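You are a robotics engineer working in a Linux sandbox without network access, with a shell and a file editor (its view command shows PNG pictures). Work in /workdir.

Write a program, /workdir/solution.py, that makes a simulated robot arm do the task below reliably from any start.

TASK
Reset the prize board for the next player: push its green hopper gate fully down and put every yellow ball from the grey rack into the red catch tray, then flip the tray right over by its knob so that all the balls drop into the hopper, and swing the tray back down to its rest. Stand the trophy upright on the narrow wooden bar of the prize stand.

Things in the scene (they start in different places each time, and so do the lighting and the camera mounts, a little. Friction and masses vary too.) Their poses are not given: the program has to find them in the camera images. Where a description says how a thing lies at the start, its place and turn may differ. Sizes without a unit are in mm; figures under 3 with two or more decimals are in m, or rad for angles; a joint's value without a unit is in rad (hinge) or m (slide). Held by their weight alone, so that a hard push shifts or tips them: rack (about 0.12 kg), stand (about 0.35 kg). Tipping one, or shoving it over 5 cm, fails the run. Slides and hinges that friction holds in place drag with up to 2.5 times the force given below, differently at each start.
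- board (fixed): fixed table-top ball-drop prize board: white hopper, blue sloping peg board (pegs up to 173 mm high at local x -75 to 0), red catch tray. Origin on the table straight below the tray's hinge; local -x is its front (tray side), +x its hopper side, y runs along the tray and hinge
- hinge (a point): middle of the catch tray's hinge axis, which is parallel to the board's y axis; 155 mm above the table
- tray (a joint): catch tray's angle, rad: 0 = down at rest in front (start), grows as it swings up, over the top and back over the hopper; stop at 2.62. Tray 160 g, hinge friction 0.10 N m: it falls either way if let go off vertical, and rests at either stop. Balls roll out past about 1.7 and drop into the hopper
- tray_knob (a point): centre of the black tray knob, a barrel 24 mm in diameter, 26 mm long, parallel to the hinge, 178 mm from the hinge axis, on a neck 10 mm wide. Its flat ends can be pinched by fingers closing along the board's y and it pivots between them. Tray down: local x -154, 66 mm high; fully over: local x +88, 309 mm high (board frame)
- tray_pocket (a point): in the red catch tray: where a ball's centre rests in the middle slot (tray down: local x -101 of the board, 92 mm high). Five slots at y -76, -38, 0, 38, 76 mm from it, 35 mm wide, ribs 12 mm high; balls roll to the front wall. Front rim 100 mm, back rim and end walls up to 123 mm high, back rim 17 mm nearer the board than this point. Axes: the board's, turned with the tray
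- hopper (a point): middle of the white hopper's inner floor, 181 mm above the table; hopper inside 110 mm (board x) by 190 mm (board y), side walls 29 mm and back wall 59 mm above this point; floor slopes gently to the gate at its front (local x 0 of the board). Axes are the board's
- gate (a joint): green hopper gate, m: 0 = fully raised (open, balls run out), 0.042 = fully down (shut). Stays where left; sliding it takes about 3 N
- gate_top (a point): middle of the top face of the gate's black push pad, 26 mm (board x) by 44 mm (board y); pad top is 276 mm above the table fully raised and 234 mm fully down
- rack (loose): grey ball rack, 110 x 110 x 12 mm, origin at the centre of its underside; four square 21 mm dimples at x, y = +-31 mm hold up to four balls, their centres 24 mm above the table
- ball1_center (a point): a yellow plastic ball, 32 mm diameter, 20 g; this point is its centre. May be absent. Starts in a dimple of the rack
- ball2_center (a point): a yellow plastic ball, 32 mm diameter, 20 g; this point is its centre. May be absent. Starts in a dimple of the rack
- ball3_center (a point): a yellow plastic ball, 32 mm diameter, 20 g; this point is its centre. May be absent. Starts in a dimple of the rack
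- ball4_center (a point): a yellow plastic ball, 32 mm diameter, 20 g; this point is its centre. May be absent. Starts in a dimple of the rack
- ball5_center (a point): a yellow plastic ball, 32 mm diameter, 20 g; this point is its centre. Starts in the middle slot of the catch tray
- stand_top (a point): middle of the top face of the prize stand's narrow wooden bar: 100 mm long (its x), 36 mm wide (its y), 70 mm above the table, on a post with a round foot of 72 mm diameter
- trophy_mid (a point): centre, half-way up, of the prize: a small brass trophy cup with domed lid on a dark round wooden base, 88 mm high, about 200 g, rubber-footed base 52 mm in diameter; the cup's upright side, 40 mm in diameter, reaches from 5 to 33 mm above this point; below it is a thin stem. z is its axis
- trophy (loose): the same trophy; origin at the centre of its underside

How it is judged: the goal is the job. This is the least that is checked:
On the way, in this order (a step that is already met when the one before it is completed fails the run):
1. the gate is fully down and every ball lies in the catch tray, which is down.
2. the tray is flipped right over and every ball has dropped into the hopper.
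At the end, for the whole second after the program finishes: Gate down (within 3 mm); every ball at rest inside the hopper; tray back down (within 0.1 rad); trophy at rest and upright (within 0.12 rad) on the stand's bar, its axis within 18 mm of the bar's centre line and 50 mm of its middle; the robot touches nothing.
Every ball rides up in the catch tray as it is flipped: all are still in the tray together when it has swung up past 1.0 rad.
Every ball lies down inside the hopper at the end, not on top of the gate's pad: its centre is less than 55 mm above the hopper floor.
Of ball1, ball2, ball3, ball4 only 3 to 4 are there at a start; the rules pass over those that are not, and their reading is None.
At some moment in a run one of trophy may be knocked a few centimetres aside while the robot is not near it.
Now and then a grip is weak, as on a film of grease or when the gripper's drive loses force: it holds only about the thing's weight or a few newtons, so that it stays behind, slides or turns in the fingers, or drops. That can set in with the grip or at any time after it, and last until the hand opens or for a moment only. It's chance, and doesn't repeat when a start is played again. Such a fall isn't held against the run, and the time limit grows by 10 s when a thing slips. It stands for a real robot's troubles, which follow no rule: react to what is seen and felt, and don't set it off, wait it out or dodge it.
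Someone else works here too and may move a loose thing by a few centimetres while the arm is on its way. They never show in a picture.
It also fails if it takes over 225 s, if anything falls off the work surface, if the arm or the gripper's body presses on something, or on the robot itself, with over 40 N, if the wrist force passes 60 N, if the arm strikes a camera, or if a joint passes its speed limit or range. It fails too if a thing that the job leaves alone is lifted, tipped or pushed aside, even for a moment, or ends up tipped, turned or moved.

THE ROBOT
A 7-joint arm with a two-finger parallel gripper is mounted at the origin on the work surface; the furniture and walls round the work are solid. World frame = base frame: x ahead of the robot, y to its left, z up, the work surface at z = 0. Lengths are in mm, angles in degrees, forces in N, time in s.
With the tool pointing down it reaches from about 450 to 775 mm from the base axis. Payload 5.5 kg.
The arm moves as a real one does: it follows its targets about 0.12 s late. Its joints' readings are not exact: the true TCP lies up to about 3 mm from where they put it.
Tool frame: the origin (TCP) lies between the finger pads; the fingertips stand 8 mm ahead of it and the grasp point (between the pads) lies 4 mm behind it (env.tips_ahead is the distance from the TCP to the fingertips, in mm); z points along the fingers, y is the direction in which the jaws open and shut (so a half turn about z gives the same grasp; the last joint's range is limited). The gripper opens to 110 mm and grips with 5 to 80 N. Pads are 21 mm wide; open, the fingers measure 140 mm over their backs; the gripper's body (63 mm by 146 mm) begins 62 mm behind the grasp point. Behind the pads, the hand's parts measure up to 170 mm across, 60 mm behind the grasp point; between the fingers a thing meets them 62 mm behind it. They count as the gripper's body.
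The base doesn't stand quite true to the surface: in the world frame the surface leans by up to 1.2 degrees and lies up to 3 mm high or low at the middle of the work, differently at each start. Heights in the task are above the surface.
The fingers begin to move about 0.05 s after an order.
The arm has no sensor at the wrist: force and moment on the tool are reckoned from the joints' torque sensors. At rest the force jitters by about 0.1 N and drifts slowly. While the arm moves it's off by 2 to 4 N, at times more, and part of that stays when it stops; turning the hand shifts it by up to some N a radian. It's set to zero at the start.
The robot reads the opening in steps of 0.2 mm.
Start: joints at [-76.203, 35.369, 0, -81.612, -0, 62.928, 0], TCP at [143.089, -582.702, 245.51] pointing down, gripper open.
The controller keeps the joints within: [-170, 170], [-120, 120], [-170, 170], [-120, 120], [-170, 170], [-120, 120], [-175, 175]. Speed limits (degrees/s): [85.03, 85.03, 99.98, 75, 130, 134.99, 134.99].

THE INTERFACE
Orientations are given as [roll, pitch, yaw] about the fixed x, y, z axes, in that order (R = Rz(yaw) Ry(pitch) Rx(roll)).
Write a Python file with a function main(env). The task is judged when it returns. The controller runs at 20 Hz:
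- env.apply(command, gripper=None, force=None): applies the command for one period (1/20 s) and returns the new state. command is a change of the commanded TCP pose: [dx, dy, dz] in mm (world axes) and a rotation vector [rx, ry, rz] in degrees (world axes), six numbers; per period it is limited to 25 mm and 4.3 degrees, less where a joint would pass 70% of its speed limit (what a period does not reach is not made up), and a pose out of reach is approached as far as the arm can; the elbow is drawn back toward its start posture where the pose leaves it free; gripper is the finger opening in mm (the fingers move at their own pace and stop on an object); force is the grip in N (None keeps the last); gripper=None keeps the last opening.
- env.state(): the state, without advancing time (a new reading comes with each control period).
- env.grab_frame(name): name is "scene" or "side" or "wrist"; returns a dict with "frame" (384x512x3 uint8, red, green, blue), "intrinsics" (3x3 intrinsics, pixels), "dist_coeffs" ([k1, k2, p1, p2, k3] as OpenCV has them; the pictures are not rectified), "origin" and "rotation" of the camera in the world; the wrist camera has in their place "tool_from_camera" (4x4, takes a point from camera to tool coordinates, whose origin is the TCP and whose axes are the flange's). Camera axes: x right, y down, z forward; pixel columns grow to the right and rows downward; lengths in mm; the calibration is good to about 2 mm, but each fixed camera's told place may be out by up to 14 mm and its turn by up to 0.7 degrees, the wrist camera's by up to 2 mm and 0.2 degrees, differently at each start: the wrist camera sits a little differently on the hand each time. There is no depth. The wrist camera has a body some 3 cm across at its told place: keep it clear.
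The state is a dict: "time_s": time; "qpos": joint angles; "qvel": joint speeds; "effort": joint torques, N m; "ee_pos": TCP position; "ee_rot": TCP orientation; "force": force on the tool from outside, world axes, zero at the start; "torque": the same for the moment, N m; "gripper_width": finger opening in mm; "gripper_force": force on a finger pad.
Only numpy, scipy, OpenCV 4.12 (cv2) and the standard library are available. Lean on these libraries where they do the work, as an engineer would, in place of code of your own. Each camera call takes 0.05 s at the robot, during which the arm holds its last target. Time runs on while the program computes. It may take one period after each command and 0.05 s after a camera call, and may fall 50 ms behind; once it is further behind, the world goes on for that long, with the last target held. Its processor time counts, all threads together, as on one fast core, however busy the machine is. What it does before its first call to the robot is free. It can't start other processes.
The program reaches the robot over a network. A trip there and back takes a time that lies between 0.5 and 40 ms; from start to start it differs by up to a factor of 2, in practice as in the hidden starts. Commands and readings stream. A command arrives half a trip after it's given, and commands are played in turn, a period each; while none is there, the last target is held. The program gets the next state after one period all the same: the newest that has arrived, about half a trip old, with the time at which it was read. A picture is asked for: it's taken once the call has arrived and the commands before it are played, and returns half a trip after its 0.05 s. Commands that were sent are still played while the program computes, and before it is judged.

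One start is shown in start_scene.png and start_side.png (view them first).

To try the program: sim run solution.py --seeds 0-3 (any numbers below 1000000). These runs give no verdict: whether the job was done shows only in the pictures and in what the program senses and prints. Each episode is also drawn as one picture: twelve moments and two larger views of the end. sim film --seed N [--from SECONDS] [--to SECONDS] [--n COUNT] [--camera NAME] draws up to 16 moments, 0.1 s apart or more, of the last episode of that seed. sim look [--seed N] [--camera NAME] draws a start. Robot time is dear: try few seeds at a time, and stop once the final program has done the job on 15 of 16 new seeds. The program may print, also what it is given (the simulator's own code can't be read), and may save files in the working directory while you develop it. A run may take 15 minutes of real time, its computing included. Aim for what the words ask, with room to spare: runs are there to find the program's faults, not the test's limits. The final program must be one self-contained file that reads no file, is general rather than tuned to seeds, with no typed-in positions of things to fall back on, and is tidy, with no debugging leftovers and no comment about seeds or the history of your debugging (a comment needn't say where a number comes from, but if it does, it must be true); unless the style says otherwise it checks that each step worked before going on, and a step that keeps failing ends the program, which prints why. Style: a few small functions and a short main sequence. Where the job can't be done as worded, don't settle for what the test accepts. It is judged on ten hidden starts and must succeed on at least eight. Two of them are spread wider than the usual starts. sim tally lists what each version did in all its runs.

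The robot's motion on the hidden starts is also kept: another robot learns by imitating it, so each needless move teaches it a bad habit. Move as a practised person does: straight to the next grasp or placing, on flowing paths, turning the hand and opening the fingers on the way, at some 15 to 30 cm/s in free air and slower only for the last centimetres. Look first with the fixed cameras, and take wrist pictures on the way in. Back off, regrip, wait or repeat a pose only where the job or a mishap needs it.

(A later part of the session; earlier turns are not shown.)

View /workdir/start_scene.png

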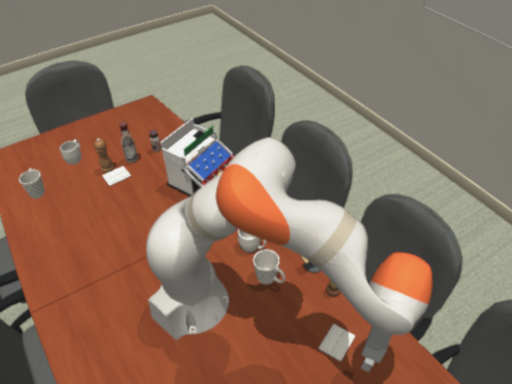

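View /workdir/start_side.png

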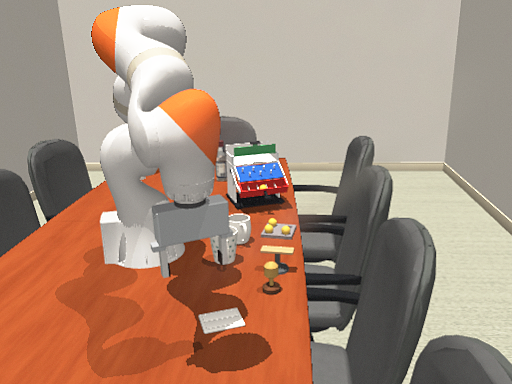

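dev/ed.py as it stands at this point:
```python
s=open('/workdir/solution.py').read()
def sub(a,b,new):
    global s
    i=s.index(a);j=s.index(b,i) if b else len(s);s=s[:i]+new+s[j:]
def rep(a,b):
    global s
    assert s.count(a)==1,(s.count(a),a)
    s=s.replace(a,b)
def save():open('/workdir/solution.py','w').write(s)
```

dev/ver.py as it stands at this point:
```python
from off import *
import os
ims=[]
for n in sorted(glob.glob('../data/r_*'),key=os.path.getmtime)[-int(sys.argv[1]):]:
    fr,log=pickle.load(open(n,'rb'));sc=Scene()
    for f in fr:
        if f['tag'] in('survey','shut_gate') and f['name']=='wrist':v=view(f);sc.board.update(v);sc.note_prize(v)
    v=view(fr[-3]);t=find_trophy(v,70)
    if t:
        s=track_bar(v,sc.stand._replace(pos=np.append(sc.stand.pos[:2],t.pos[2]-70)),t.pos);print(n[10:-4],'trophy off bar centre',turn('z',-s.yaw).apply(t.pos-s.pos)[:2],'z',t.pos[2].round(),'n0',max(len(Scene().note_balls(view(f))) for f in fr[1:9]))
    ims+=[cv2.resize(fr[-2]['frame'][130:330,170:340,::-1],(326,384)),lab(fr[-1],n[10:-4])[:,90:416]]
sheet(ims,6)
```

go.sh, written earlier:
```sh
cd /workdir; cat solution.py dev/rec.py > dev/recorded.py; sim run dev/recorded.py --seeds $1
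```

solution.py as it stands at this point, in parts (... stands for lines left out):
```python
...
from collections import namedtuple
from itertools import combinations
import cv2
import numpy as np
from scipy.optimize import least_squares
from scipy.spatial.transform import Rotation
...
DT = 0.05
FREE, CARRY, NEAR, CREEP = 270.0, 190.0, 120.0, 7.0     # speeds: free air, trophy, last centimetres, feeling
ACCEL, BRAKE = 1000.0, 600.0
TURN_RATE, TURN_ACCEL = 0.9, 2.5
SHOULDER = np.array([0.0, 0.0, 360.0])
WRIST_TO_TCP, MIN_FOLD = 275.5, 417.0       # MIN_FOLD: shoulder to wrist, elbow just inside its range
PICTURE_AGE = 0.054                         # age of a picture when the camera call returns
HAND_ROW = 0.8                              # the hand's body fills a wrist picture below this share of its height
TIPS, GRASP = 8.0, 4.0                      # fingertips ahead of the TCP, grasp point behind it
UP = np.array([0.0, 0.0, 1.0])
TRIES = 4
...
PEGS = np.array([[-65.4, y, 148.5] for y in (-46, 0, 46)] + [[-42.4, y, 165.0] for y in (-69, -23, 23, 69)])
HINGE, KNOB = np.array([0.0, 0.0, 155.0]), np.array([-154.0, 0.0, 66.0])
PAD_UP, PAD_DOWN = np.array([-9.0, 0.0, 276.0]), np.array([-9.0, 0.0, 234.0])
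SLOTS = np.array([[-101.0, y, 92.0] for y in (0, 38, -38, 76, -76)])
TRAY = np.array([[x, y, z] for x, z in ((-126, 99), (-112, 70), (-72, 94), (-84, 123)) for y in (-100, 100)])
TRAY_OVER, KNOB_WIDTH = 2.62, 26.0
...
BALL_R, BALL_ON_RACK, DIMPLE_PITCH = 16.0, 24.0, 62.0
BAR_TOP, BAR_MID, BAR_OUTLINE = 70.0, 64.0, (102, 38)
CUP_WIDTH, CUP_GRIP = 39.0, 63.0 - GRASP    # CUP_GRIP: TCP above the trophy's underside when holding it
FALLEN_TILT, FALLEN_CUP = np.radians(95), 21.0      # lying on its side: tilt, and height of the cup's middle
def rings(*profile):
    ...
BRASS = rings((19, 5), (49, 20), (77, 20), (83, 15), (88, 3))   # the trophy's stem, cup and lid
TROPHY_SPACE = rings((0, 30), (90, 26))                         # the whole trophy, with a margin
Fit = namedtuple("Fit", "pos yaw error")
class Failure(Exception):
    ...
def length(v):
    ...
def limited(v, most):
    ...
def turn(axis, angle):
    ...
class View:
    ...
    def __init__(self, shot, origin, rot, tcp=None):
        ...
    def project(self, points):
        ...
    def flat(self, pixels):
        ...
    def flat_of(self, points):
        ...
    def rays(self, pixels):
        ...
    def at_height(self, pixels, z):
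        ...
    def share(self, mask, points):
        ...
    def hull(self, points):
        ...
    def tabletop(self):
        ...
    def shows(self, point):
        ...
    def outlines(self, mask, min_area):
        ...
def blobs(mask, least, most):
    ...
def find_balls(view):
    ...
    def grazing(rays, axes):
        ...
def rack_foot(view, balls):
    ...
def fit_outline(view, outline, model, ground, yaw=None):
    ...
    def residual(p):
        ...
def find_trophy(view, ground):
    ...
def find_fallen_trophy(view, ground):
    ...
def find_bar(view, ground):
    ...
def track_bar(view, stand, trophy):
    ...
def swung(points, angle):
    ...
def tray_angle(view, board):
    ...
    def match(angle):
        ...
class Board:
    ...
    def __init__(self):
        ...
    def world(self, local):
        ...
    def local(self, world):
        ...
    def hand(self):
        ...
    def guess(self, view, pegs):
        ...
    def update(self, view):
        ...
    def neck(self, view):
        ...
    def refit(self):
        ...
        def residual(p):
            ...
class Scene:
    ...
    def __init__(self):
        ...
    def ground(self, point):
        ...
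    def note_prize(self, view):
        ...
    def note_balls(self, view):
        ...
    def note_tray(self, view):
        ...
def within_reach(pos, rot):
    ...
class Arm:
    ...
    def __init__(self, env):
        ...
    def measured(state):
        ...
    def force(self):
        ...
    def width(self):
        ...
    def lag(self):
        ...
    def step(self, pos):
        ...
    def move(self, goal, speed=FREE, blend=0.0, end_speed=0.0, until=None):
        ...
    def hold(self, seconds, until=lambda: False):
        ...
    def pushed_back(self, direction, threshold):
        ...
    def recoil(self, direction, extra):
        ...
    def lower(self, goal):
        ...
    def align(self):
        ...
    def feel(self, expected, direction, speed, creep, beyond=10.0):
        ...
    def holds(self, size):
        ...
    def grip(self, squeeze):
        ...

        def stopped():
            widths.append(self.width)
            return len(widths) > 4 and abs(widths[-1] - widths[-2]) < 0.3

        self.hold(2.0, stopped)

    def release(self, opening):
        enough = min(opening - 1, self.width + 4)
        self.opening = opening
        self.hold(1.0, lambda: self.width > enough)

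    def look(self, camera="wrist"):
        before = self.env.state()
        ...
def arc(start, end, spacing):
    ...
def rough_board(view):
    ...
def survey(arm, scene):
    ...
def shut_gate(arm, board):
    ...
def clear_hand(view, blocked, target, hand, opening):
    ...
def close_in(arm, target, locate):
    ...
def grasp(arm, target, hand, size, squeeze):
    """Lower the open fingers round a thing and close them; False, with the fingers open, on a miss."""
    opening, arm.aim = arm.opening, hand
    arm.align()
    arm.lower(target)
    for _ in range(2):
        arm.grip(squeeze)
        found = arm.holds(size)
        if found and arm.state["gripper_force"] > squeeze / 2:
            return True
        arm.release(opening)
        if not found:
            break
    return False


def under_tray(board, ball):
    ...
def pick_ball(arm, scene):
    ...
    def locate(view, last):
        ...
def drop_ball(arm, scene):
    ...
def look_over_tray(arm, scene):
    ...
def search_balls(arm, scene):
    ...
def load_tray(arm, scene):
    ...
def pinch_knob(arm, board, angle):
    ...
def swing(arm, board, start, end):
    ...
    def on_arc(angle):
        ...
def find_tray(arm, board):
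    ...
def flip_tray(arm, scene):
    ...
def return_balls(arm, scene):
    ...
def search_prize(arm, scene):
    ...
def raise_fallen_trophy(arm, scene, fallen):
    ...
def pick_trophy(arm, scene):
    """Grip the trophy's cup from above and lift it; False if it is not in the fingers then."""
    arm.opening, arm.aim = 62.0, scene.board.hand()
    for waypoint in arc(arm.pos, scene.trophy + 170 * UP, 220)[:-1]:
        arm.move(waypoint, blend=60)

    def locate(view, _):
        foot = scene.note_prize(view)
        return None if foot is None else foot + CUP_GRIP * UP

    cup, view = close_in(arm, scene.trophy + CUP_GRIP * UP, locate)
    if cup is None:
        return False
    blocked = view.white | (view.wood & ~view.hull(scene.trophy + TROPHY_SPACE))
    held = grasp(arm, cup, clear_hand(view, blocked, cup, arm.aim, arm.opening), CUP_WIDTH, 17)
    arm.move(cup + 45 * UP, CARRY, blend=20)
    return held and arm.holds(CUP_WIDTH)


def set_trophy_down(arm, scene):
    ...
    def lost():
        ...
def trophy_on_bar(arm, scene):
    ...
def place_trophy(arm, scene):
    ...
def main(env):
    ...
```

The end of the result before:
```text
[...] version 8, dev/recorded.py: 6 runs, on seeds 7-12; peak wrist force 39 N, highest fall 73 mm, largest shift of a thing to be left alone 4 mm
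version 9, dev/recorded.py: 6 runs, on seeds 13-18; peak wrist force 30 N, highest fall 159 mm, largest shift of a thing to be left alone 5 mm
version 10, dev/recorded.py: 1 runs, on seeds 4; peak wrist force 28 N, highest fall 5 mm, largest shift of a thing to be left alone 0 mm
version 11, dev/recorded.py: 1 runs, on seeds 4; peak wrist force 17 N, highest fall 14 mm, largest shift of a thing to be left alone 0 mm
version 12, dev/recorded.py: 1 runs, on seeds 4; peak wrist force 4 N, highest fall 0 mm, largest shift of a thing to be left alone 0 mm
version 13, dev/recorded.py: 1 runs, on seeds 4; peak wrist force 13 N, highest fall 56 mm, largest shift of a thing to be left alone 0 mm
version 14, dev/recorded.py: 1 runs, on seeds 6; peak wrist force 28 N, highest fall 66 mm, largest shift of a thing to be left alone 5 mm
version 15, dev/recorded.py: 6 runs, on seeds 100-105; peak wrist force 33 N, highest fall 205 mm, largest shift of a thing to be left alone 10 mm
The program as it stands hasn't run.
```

```bash
cd /workdir/dev && python3 - <<'E'
from ed import *
rep('''    arm.move(cup + 45 * UP, CARRY, blend=20)
    return held and arm.holds(CUP_WIDTH)
''','''    arm.keep_upright()
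    arm.move(cup + 45 * UP, CARRY, blend=20)
    return held and arm.holds(CUP_WIDTH)
''')
rep('''    def release(self, opening):
''','''    def keep_upright(self):
        """Aim the hand so that a thing gripped standing, and squared up by the pads, is carried upright."""
        jaws = self.sent.apply([0, 1, 0])
        axis = UP - jaws * (jaws @ UP)
        self.rot, self.aim = self.sent, Rotation.from_rotvec(np.cross(axis, UP)) * self.sent

    def release(self, opening):
''')
rep('''    opening, arm.aim = arm.opening, hand
    arm.align()
''','''    opening, arm.aim = arm.opening, hand
    arm.move(np.append(target[:2], arm.pos[2]), NEAR, blend=7)
    arm.align()
''')
save()
E
cd .. && sh dev/go.sh 104 && sh dev/go.sh 101 && cd dev && python3 ver.py 2
```

```text
seed 104: ran (46.58 s, 0.05 s of it while the program computed)
  peaks (forces smoothed over 0.04 s; joint_speed as a share of its limit): {'wrist_N': 27.55, 'joint_speed': 0.69}; upsets: ['trophy knocked at 23.9 s']
  printed:
    Done.
    rec 131790 ended at 41.0667 max|F| (32, 'return_balls/flip_tray/swing/feel/move') max q7 149.0 min q4 -119.0
seed 104 drawn, picture: /workdir/pics/film_48_104.png
1 run
seed 101: ran (44.11 s)
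  peaks (forces smoothed over 0.04 s; joint_speed as a share of its limit): {'wrist_N': 23.57, 'joint_speed': 0.52}; upsets: ['trophy knocked at 25.8 s']
  printed:
    Done.
    rec 113670 ended at 38.4083 max|F| (26, 'return_balls/flip_tray/swing/feel/recoil') max q7 130.0 min q4 -119.0
seed 101 drawn, picture: /workdir/pics/film_49_101.png
1 run
131790 trophy off bar centre [-2.2 -1. ] z 67.0 n0 3
113670 trophy off bar centre [-3.6  4. ] z 73.0 n0 4
```

View /workdir/a.png

```bash
cd /workdir && sim tally | tail -3; sim film --seed 104 --from 33 --to 42 --n 16 --camera side
```

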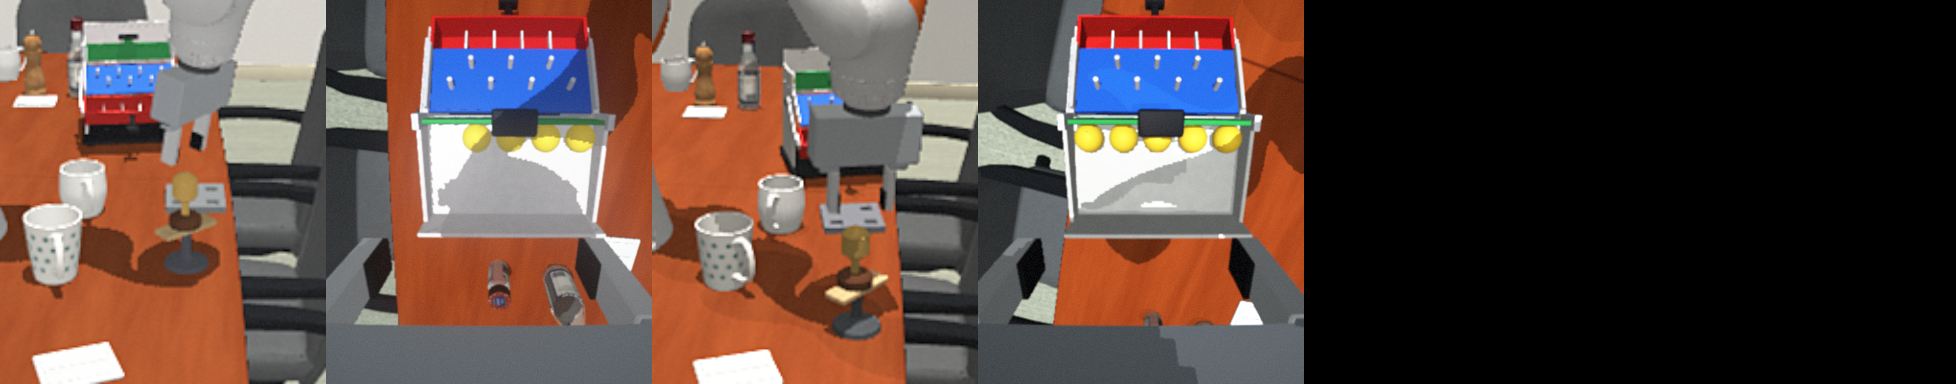

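```text
version 15, dev/recorded.py: 6 runs, on seeds 100-105; peak wrist force 33 N, highest fall 205 mm, largest shift of a thing to be left alone 10 mm
version 16, dev/recorded.py: 2 runs, on seeds 101,104; peak wrist force 28 N, highest fall 63 mm, largest shift of a thing to be left alone 10 mm
The program as it stands hasn't run.
picture: /workdir/pics/part_5_104.png
```

View /workdir/pics/part_5_104.png

```bash
cd /workdir/dev && cat off.py tr.py; python3 - <<'E'
from off import *
ims=[]
for k in (131790,113670):
    fr,log=pickle.load(open('../data/r_%d.pkl'%k,'rb'))
    s=[f for f in fr if f['name']=='side']
    a,b=s[0]['frame'],s[-1]['frame']
    d=np.clip(np.abs(a.astype(int)-b)*3,0,255).astype(np.uint8)
    ims+=[cv2.resize(x[130:330,100:360,::-1],None,fx=2.4,fy=2.4,interpolation=cv2.INTER_CUBIC) for x in (a,b,d)]
sheet(ims,3)
E
```

View /workdir/a.png

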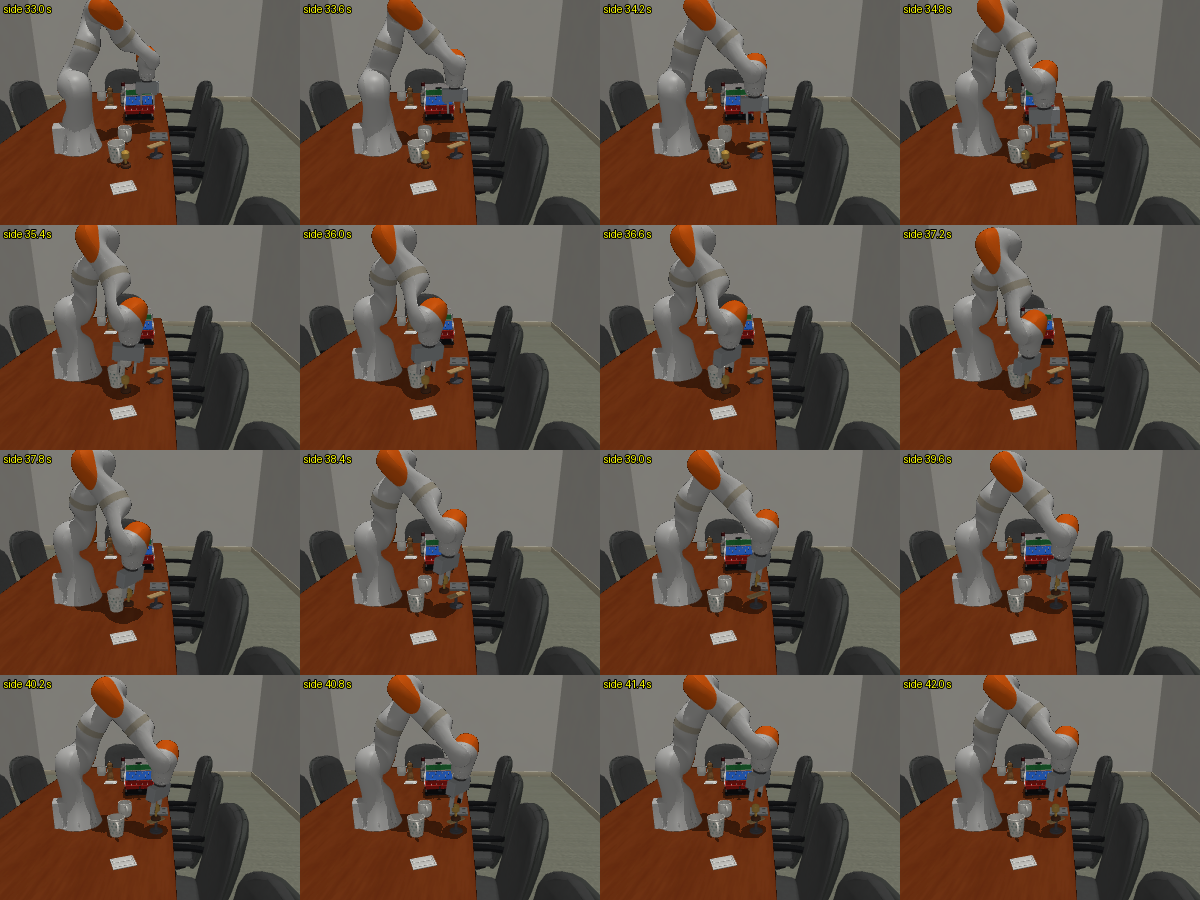

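```text
import sys,pickle,time,glob;sys.path.insert(0,'/workdir')
from solution import *
np.set_printoptions(precision=1,suppress=True,linewidth=200)
def view(f):
    class E:
        k=0
        def state(s):s.k+=1;return f.get('before' if s.k<3 else 'after',dict(ee_pos=[0,0,0],ee_rot=[0,0,0]))
        def grab_frame(s,n):return f
    return Arm(E()).look(f.get('name','side'))
def load(k):return pickle.load(open('/workdir/data/%s.pkl'%k,'rb'))
def sheet(ims,n=4,name='a'):
    ims=list(ims);ims+=[ims[0]*0]*(-len(ims)%n);cv2.imwrite('/workdir/%s.png'%name,np.vstack([np.hstack(ims[i:i+n]) for i in range(0,len(ims),n)]))
def lab(f,t):return cv2.putText(f['frame'][...,::-1].copy(),t,(5,375),0,.6,(255,255,0),2)
from off import *
fr,log=load('r_'+sys.argv[1]);t0,t1=float(sys.argv[2]),float(sys.argv[3]);k=int(sys.argv[4]) if len(sys.argv)>4 else 1
p=np.array([143.09,-582.7,245.51])
for i,(c,g,f,s,n) in enumerate(log):
    p=p+c[:3]
    if t0<=s['time_s']<=t1 and i%k==0:print('%.2f'%s['time_s'],p,s['ee_pos'],'v%3d'%(length(c[:3])*20),'F',s['force'],'w%.1f g%.1f'%(s['gripper_width'],s['gripper_force']),n)
```

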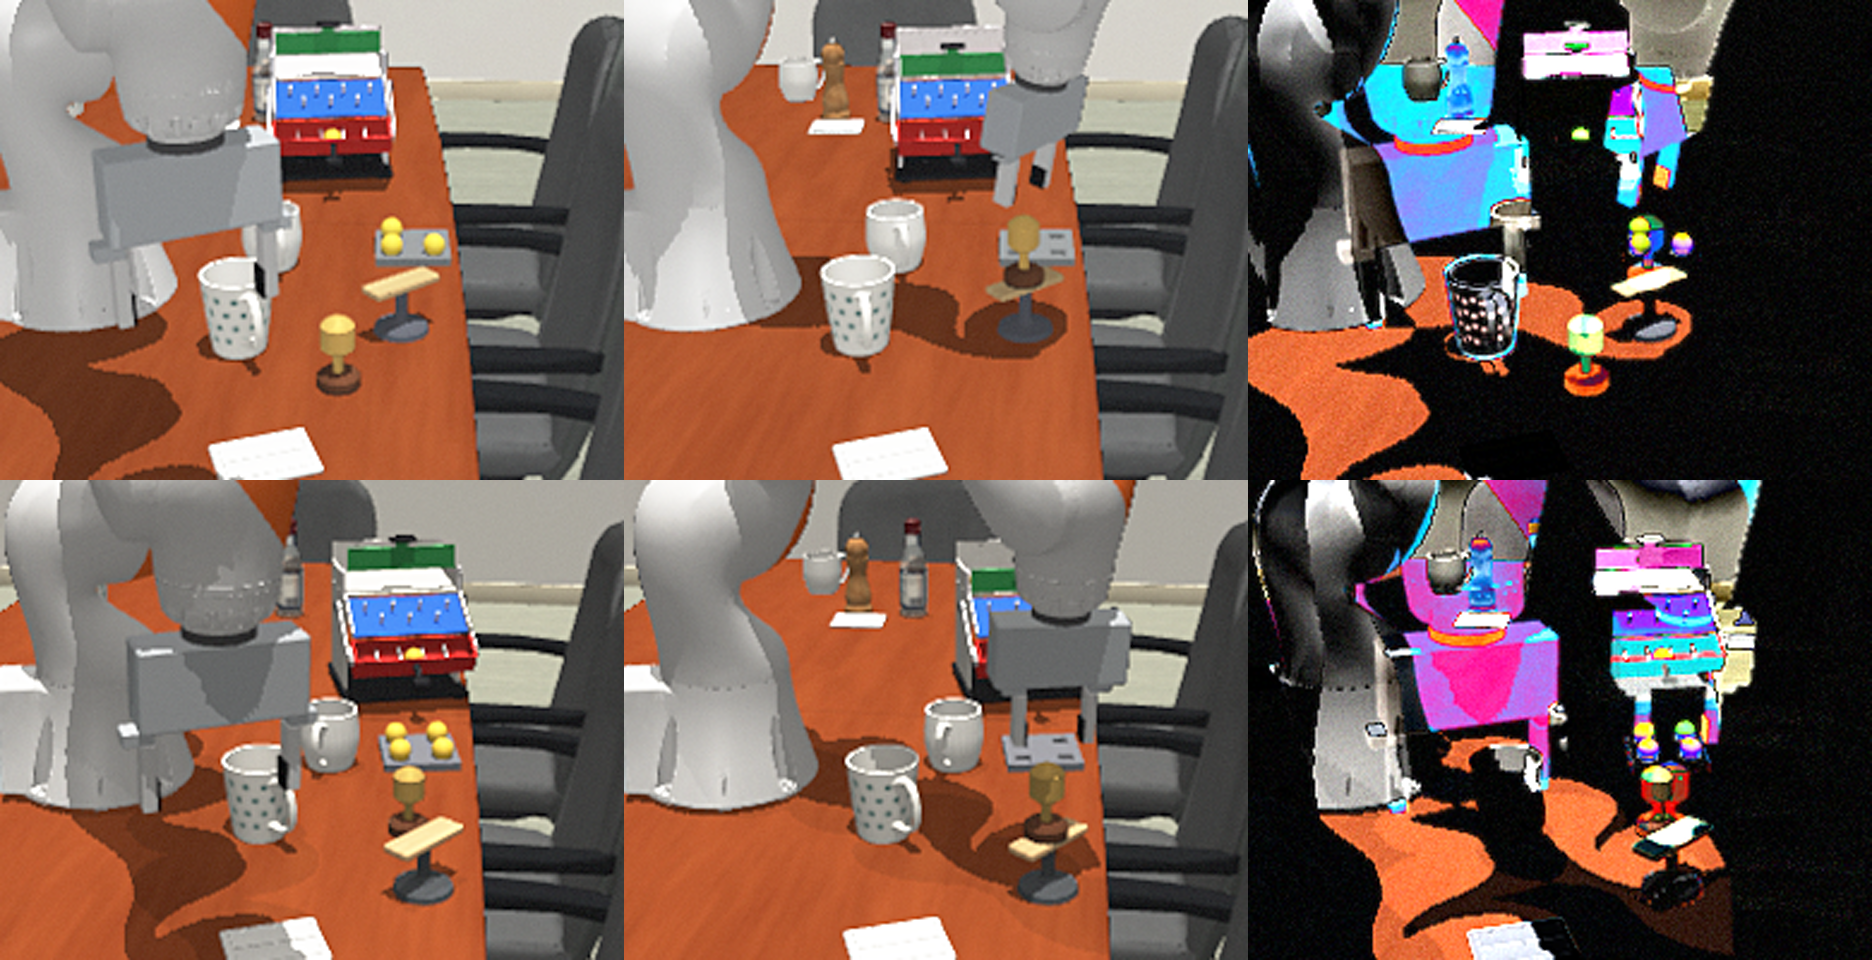

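```bash
cd /workdir && sim film --seed 104 --from 23 --to 41 --n 4 --camera side; cd dev; python3 tr.py 131790 35 38.2 1
```

```text
picture: /workdir/pics/part_6_104.png
35.04 [ 272.4 -297.6  127.7] [ 296.5 -298.1  138.8] v248 F [-0.7 -1.6  0.5] w62.0 g0.0 place_trophy/pick_trophy/close_in/move
35.09 [ 261.4 -292.7  121.9] [ 285.9 -298.5  134.1] v266 F [-1.  -1.1  0.4] w62.0 g0.0 place_trophy/pick_trophy/close_in/move
35.14 [ 251.6 -287.9  116.7] [ 275.1 -296.8  128.9] v241 F [-1.  -1.1 -0.2] w62.0 g0.0 place_trophy/pick_trophy/close_in/move
35.19 [ 243.2 -283.7  112.2] [ 264.8 -293.3  123.5] v209 F [-0.6  0.5  0. ] w62.0 g0.0 place_trophy/pick_trophy/close_in/move
35.31 [ 236.2 -280.2  109.6] [ 247.  -285.7  114.1] v164 F [-1.   0.3 -0.5] w62.0 g0.0 place_trophy/pick_trophy/grasp/move
35.36 [ 236.2 -280.2  109.6] [ 242.8 -283.6  112.2] v  0 F [-0.3  1.  -0.5] w62.0 g0.0 place_trophy/pick_trophy/grasp/align/hold
35.41 [ 236.2 -280.2  109.6] [ 239.3 -281.8  110.8] v  0 F [-1.5  1.2 -1.2] w62.0 g0.0 place_trophy/pick_trophy/grasp/align/hold
35.46 [ 236.2 -280.2  109.6] [ 237.5 -280.9  110. ] v  0 F [-0.6  0.1 -0.6] w62.0 g0.0 place_trophy/pick_trophy/grasp/align/hold
35.51 [ 236.2 -280.2  109.6] [ 236.7 -280.5  109.7] v  0 F [ 0.8 -0.2  0.1] w62.0 g0.0 place_trophy/pick_trophy/grasp/align/hold
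35.56 [ 236.2 -280.2  109.6] [ 236.4 -280.3  109.6] v  0 F [ 0.6 -0.3 -0.2] w62.0 g0.0 place_trophy/pick_trophy/grasp/align/hold
35.61 [ 236.2 -280.2  109.6] [ 236.3 -280.2  109.6] v  0 F [ 0.5 -0.5 -0.4] w62.0 g0.0 place_trophy/pick_trophy/grasp/align/hold
35.66 [ 236.2 -280.2  109.6] [ 236.3 -280.2  109.6] v  0 F [-0.8 -0.7 -1. ] w62.0 g0.0 place_trophy/pick_trophy/grasp/align/hold
35.71 [ 236.2 -280.2  109.6] [ 236.2 -280.2  109.6] v  0 F [-0.  -1.9 -0.5] w62.0 g0.0 place_trophy/pick_trophy/grasp/align/hold
35.76 [ 236.2 -280.2  109.6] [ 236.2 -280.2  109.6] v  0 F [ 0.4 -0.4 -1.7] w62.0 g0.0 place_trophy/pick_trophy/grasp/align/hold
35.81 [ 236.2 -280.2  109.6] [ 236.2 -280.2  109.6] v  0 F [0.6 1.3 1.1] w62.0 g0.0 place_trophy/pick_trophy/grasp/align/hold
35.86 [ 236.2 -280.2  109.6] [ 236.2 -280.2  109.6] v  0 F [ 0.4 -0.1 -0.4] w62.0 g0.0 place_trophy/pick_trophy/grasp/align/hold
35.91 [ 236.2 -280.2  109.6] [ 236.2 -280.2  109.6] v  0 F [0.9 0.9 0.4] w62.0 g0.0 place_trophy/pick_trophy/grasp/align/hold
35.96 [ 236.2 -280.2  109.6] [ 236.2 -280.2  109.6] v  0 F [ 0.1 -0.2 -0.5] w62.0 g0.0 place_trophy/pick_trophy/grasp/align/hold
36.01 [ 236.2 -280.2  109.6] [ 236.2 -280.2  109.6] v  0 F [ 0.   0.6 -1.4] w62.0 g0.0 place_trophy/pick_trophy/grasp/align/hold
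36.06 [ 236.2 -280.2  109.6] [ 236.2 -280.2  109.6] v  0 F [1.2 0.5 1. ] w62.0 g0.0 place_trophy/pick_trophy/grasp/align/hold
36.11 [ 236.2 -280.2  109.6] [ 236.2 -280.2  109.6] v  0 F [ 0.7 -0.3 -0.2] w62.0 g0.0 place_trophy/pick_trophy/grasp/align/hold
36.16 [ 236.2 -280.2  109.6] [ 236.2 -280.2  109.6] v  0 F [-0.2  0.8  0.2] w62.0 g0.0 place_trophy/pick_trophy/grasp/align/hold
36.21 [ 236.2 -280.2  109.6] [ 236.2 -280.2  109.6] v  0 F [-0.1  0.1  1.4] w62.0 g0.0 place_trophy/pick_trophy/grasp/align/hold
36.26 [ 236.2 -280.2  109.6] [ 236.2 -280.2  109.6] v  0 F [ 0.5 -0.2 -0.1] w62.0 g0.0 place_trophy/pick_trophy/grasp/align/hold
36.31 [ 236.2 -280.2  109.6] [ 236.2 -280.2  109.6] v  0 F [ 0.2  0.2 -0.3] w62.0 g0.0 place_trophy/pick_trophy/grasp/align/hold
36.36 [ 236.2 -280.2  109.6] [ 236.2 -280.2  109.6] v  0 F [ 1.2  1.  -0.6] w62.0 g0.0 place_trophy/pick_trophy/grasp/align/hold
36.41 [ 236.  -280.   107.1] [ 236.2 -280.2  109.5] v 50 F [0.8 0.6 0.5] w62.0 g0.0 place_trophy/pick_trophy/grasp/lower/move
36.46 [ 235.6 -279.8  102.1] [ 236.2 -280.2  108.8] v 99 F [1.  0.8 2.1] w62.0 g0.0 place_trophy/pick_trophy/grasp/lower/move
36.51 [ 235.1 -279.4   96.1] [ 236.  -280.1  106.4] v119 F [1.4 0.8 2.4] w62.0 g0.0 place_trophy/pick_trophy/grasp/lower/move
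36.56 [ 234.6 -279.1   90.2] [ 235.7 -279.9  102.4] v119 F [1.6 1.  2.1] w62.0 g0.0 place_trophy/pick_trophy/grasp/lower/move
36.61 [ 234.1 -278.8   84.2] [ 235.3 -279.6   97.3] v119 F [-0.2  0.9  1.1] w62.0 g0.0 place_trophy/pick_trophy/grasp/lower/move
36.66 [ 233.6 -278.4   78.2] [ 234.8 -279.3   91.7] v119 F [-0.   1.7  1.1] w62.0 g0.0 place_trophy/pick_trophy/grasp/lower/move
36.71 [ 233.1 -278.1   72.3] [ 234.3 -279.    85.9] v119 F [ 0.1  1.8 -0.1] w62.0 g0.0 place_trophy/pick_trophy/grasp/lower/move
36.76 [ 232.6 -277.8   66.3] [ 233.8 -278.6   80. ] v120 F [ 1.  -0.5  0. ] w62.0 g0.0 place_trophy/pick_trophy/grasp/lower/move
36.81 [ 232.2 -277.5   61.3] [ 233.3 -278.3   74. ] v 99 F [ 0.3  0.4 -0.5] w62.0 g0.0 place_trophy/pick_trophy/grasp/lower/move
36.86 [ 231.9 -277.3   57.9] [ 232.8 -277.9   68.4] v 69 F [ 0.2  0.  -0.7] w62.0 g0.1 place_trophy/pick_trophy/grasp/lower/move
36.91 [ 231.7 -277.2   55.9] [ 232.4 -277.7   63.5] v 39 F [ 0.2 -1.  -0.1] w62.0 g0.5 place_trophy/pick_trophy/grasp/lower/move
36.96 [ 231.7 -277.2   55.4] [ 232.1 -277.4   59.8] v  9 F [-0.2  0.2  0. ] w62.0 g0.5 place_trophy/pick_trophy/grasp/lower/move
37.01 [ 231.7 -277.2   55.4] [ 231.9 -277.3   57.5] v  0 F [0.  1.  0.8] w62.0 g0.4 place_trophy/pick_trophy/grasp/lower/hold
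37.06 [ 231.7 -277.2   55.4] [ 231.7 -277.2   56.3] v  0 F [0.4 1.2 0.8] w62.0 g0.3 place_trophy/pick_trophy/grasp/lower/hold
37.11 [ 231.7 -277.2   55.4] [ 231.7 -277.2   55.7] v  0 F [0.1 1.6 0.7] w62.0 g0.2 place_trophy/pick_trophy/grasp/grip/hold
37.16 [ 231.7 -277.2   55.4] [ 231.7 -277.2   55.5] v  0 F [0.1 1.  0.8] w55.2 g0.4 place_trophy/pick_trophy/grasp/grip/hold
37.21 [ 231.7 -277.2   55.4] [ 231.7 -277.2   55.4] v  0 F [-5.5 -3.3  8. ] w39.4 g12.6 place_trophy/pick_trophy/grasp/grip/hold
37.26 [ 231.7 -277.2   55.4] [ 231.7 -277.2   55.4] v  0 F [-0.   1.5  1.3] w39.4 g16.9 place_trophy/pick_trophy/grasp/grip/hold
37.31 [ 231.7 -277.2   57.9] [ 231.6 -277.2   55.4] v 50 F [-0.   1.3 -0.5] w39.4 g16.9 place_trophy/pick_trophy/move
37.36 [ 231.7 -277.2   62.9] [ 231.6 -277.2   56.1] v100 F [-0.1  2.2 -4.8] w39.4 g16.9 place_trophy/pick_trophy/move
37.41 [ 231.7 -277.2   70.4] [ 231.6 -277.1   58.5] v149 F [ 0.9  1.1 -6.2] w39.4 g16.9 place_trophy/pick_trophy/move
37.46 [ 231.7 -277.2   79.1] [ 231.6 -277.    63. ] v174 F [-0.5  1.6 -5.6] w39.4 g16.9 place_trophy/pick_trophy/move
37.51 [ 231.7 -277.2   86.3] [ 231.7 -277.    69.4] v144 F [-0.2  0.5 -4.6] w39.4 g16.9 place_trophy/pick_trophy/move
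37.56 [ 234.  -276.2   93.7] [ 231.7 -277.1   76.7] v154 F [ 0.3  0.2 -3.8] w39.4 g16.9 place_trophy/set_trophy_down/move
37.61 [ 238.6 -274.3  100.9] [ 232.4 -276.9   84.1] v176 F [-1.2  0.8 -3.5] w39.4 g16.9 place_trophy/set_trophy_down/move
37.66 [ 244.4 -271.8  108. ] [ 234.5 -276.1   91.4] v189 F [-2.1 -1.3 -4.6] w39.4 g16.9 place_trophy/set_trophy_down/move
37.71 [ 250.2 -269.4  115.2] [ 238.3 -274.5   98.6] v189 F [-1.3  1.2 -3.9] w39.4 g16.9 place_trophy/set_trophy_down/move
37.76 [ 255.9 -267.   122.3] [ 243.3 -272.5  105.8] v189 F [-1.  -0.2 -2.4] w39.4 g16.9 place_trophy/set_trophy_down/move
37.81 [ 261.7 -264.6  129.5] [ 248.7 -270.2  113. ] v190 F [-1.5  0.4 -3.5] w39.4 g16.9 place_trophy/set_trophy_down/move
37.86 [ 267.5 -262.1  136.6] [ 254.4 -267.8  120.1] v189 F [-1.9 -0.2 -2.7] w39.4 g16.9 place_trophy/set_trophy_down/move
37.91 [ 273.2 -259.7  143.8] [ 260.1 -265.4  127.2] v189 F [ 0.8  0.6 -1.9] w39.4 g16.9 place_trophy/set_trophy_down/move
37.96 [ 279.  -257.3  150.9] [ 265.8 -263.   134.4] v189 F [ 1.1  0.9 -3. ] w39.4 g16.9 place_trophy/set_trophy_down/move
38.01 [ 285.8 -254.4  155.8] [ 271.6 -260.6  141.5] v177 F [-1.3  0.5 -2.3] w39.4 g16.9 place_trophy/set_trophy_down/move
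38.06 [ 293.6 -251.1  158.5] [ 277.7 -258.1  148. ] v176 F [-0.6  0.6 -1.6] w39.4 g16.9 place_trophy/set_trophy_down/move
38.11 [ 302.3 -247.5  158.8] [ 284.4 -255.3  153. ] v188 F [-1.   0.4 -1.4] w39.4 g16.9 place_trophy/set_trophy_down/move
38.16 [ 311.1 -243.8  159. ] [ 292.  -252.2  156.2] v190 F [-1.8  0.2 -0.8] w39.4 g16.9 place_trophy/set_trophy_down/move
```

View /workdir/pics/part_6_104.png

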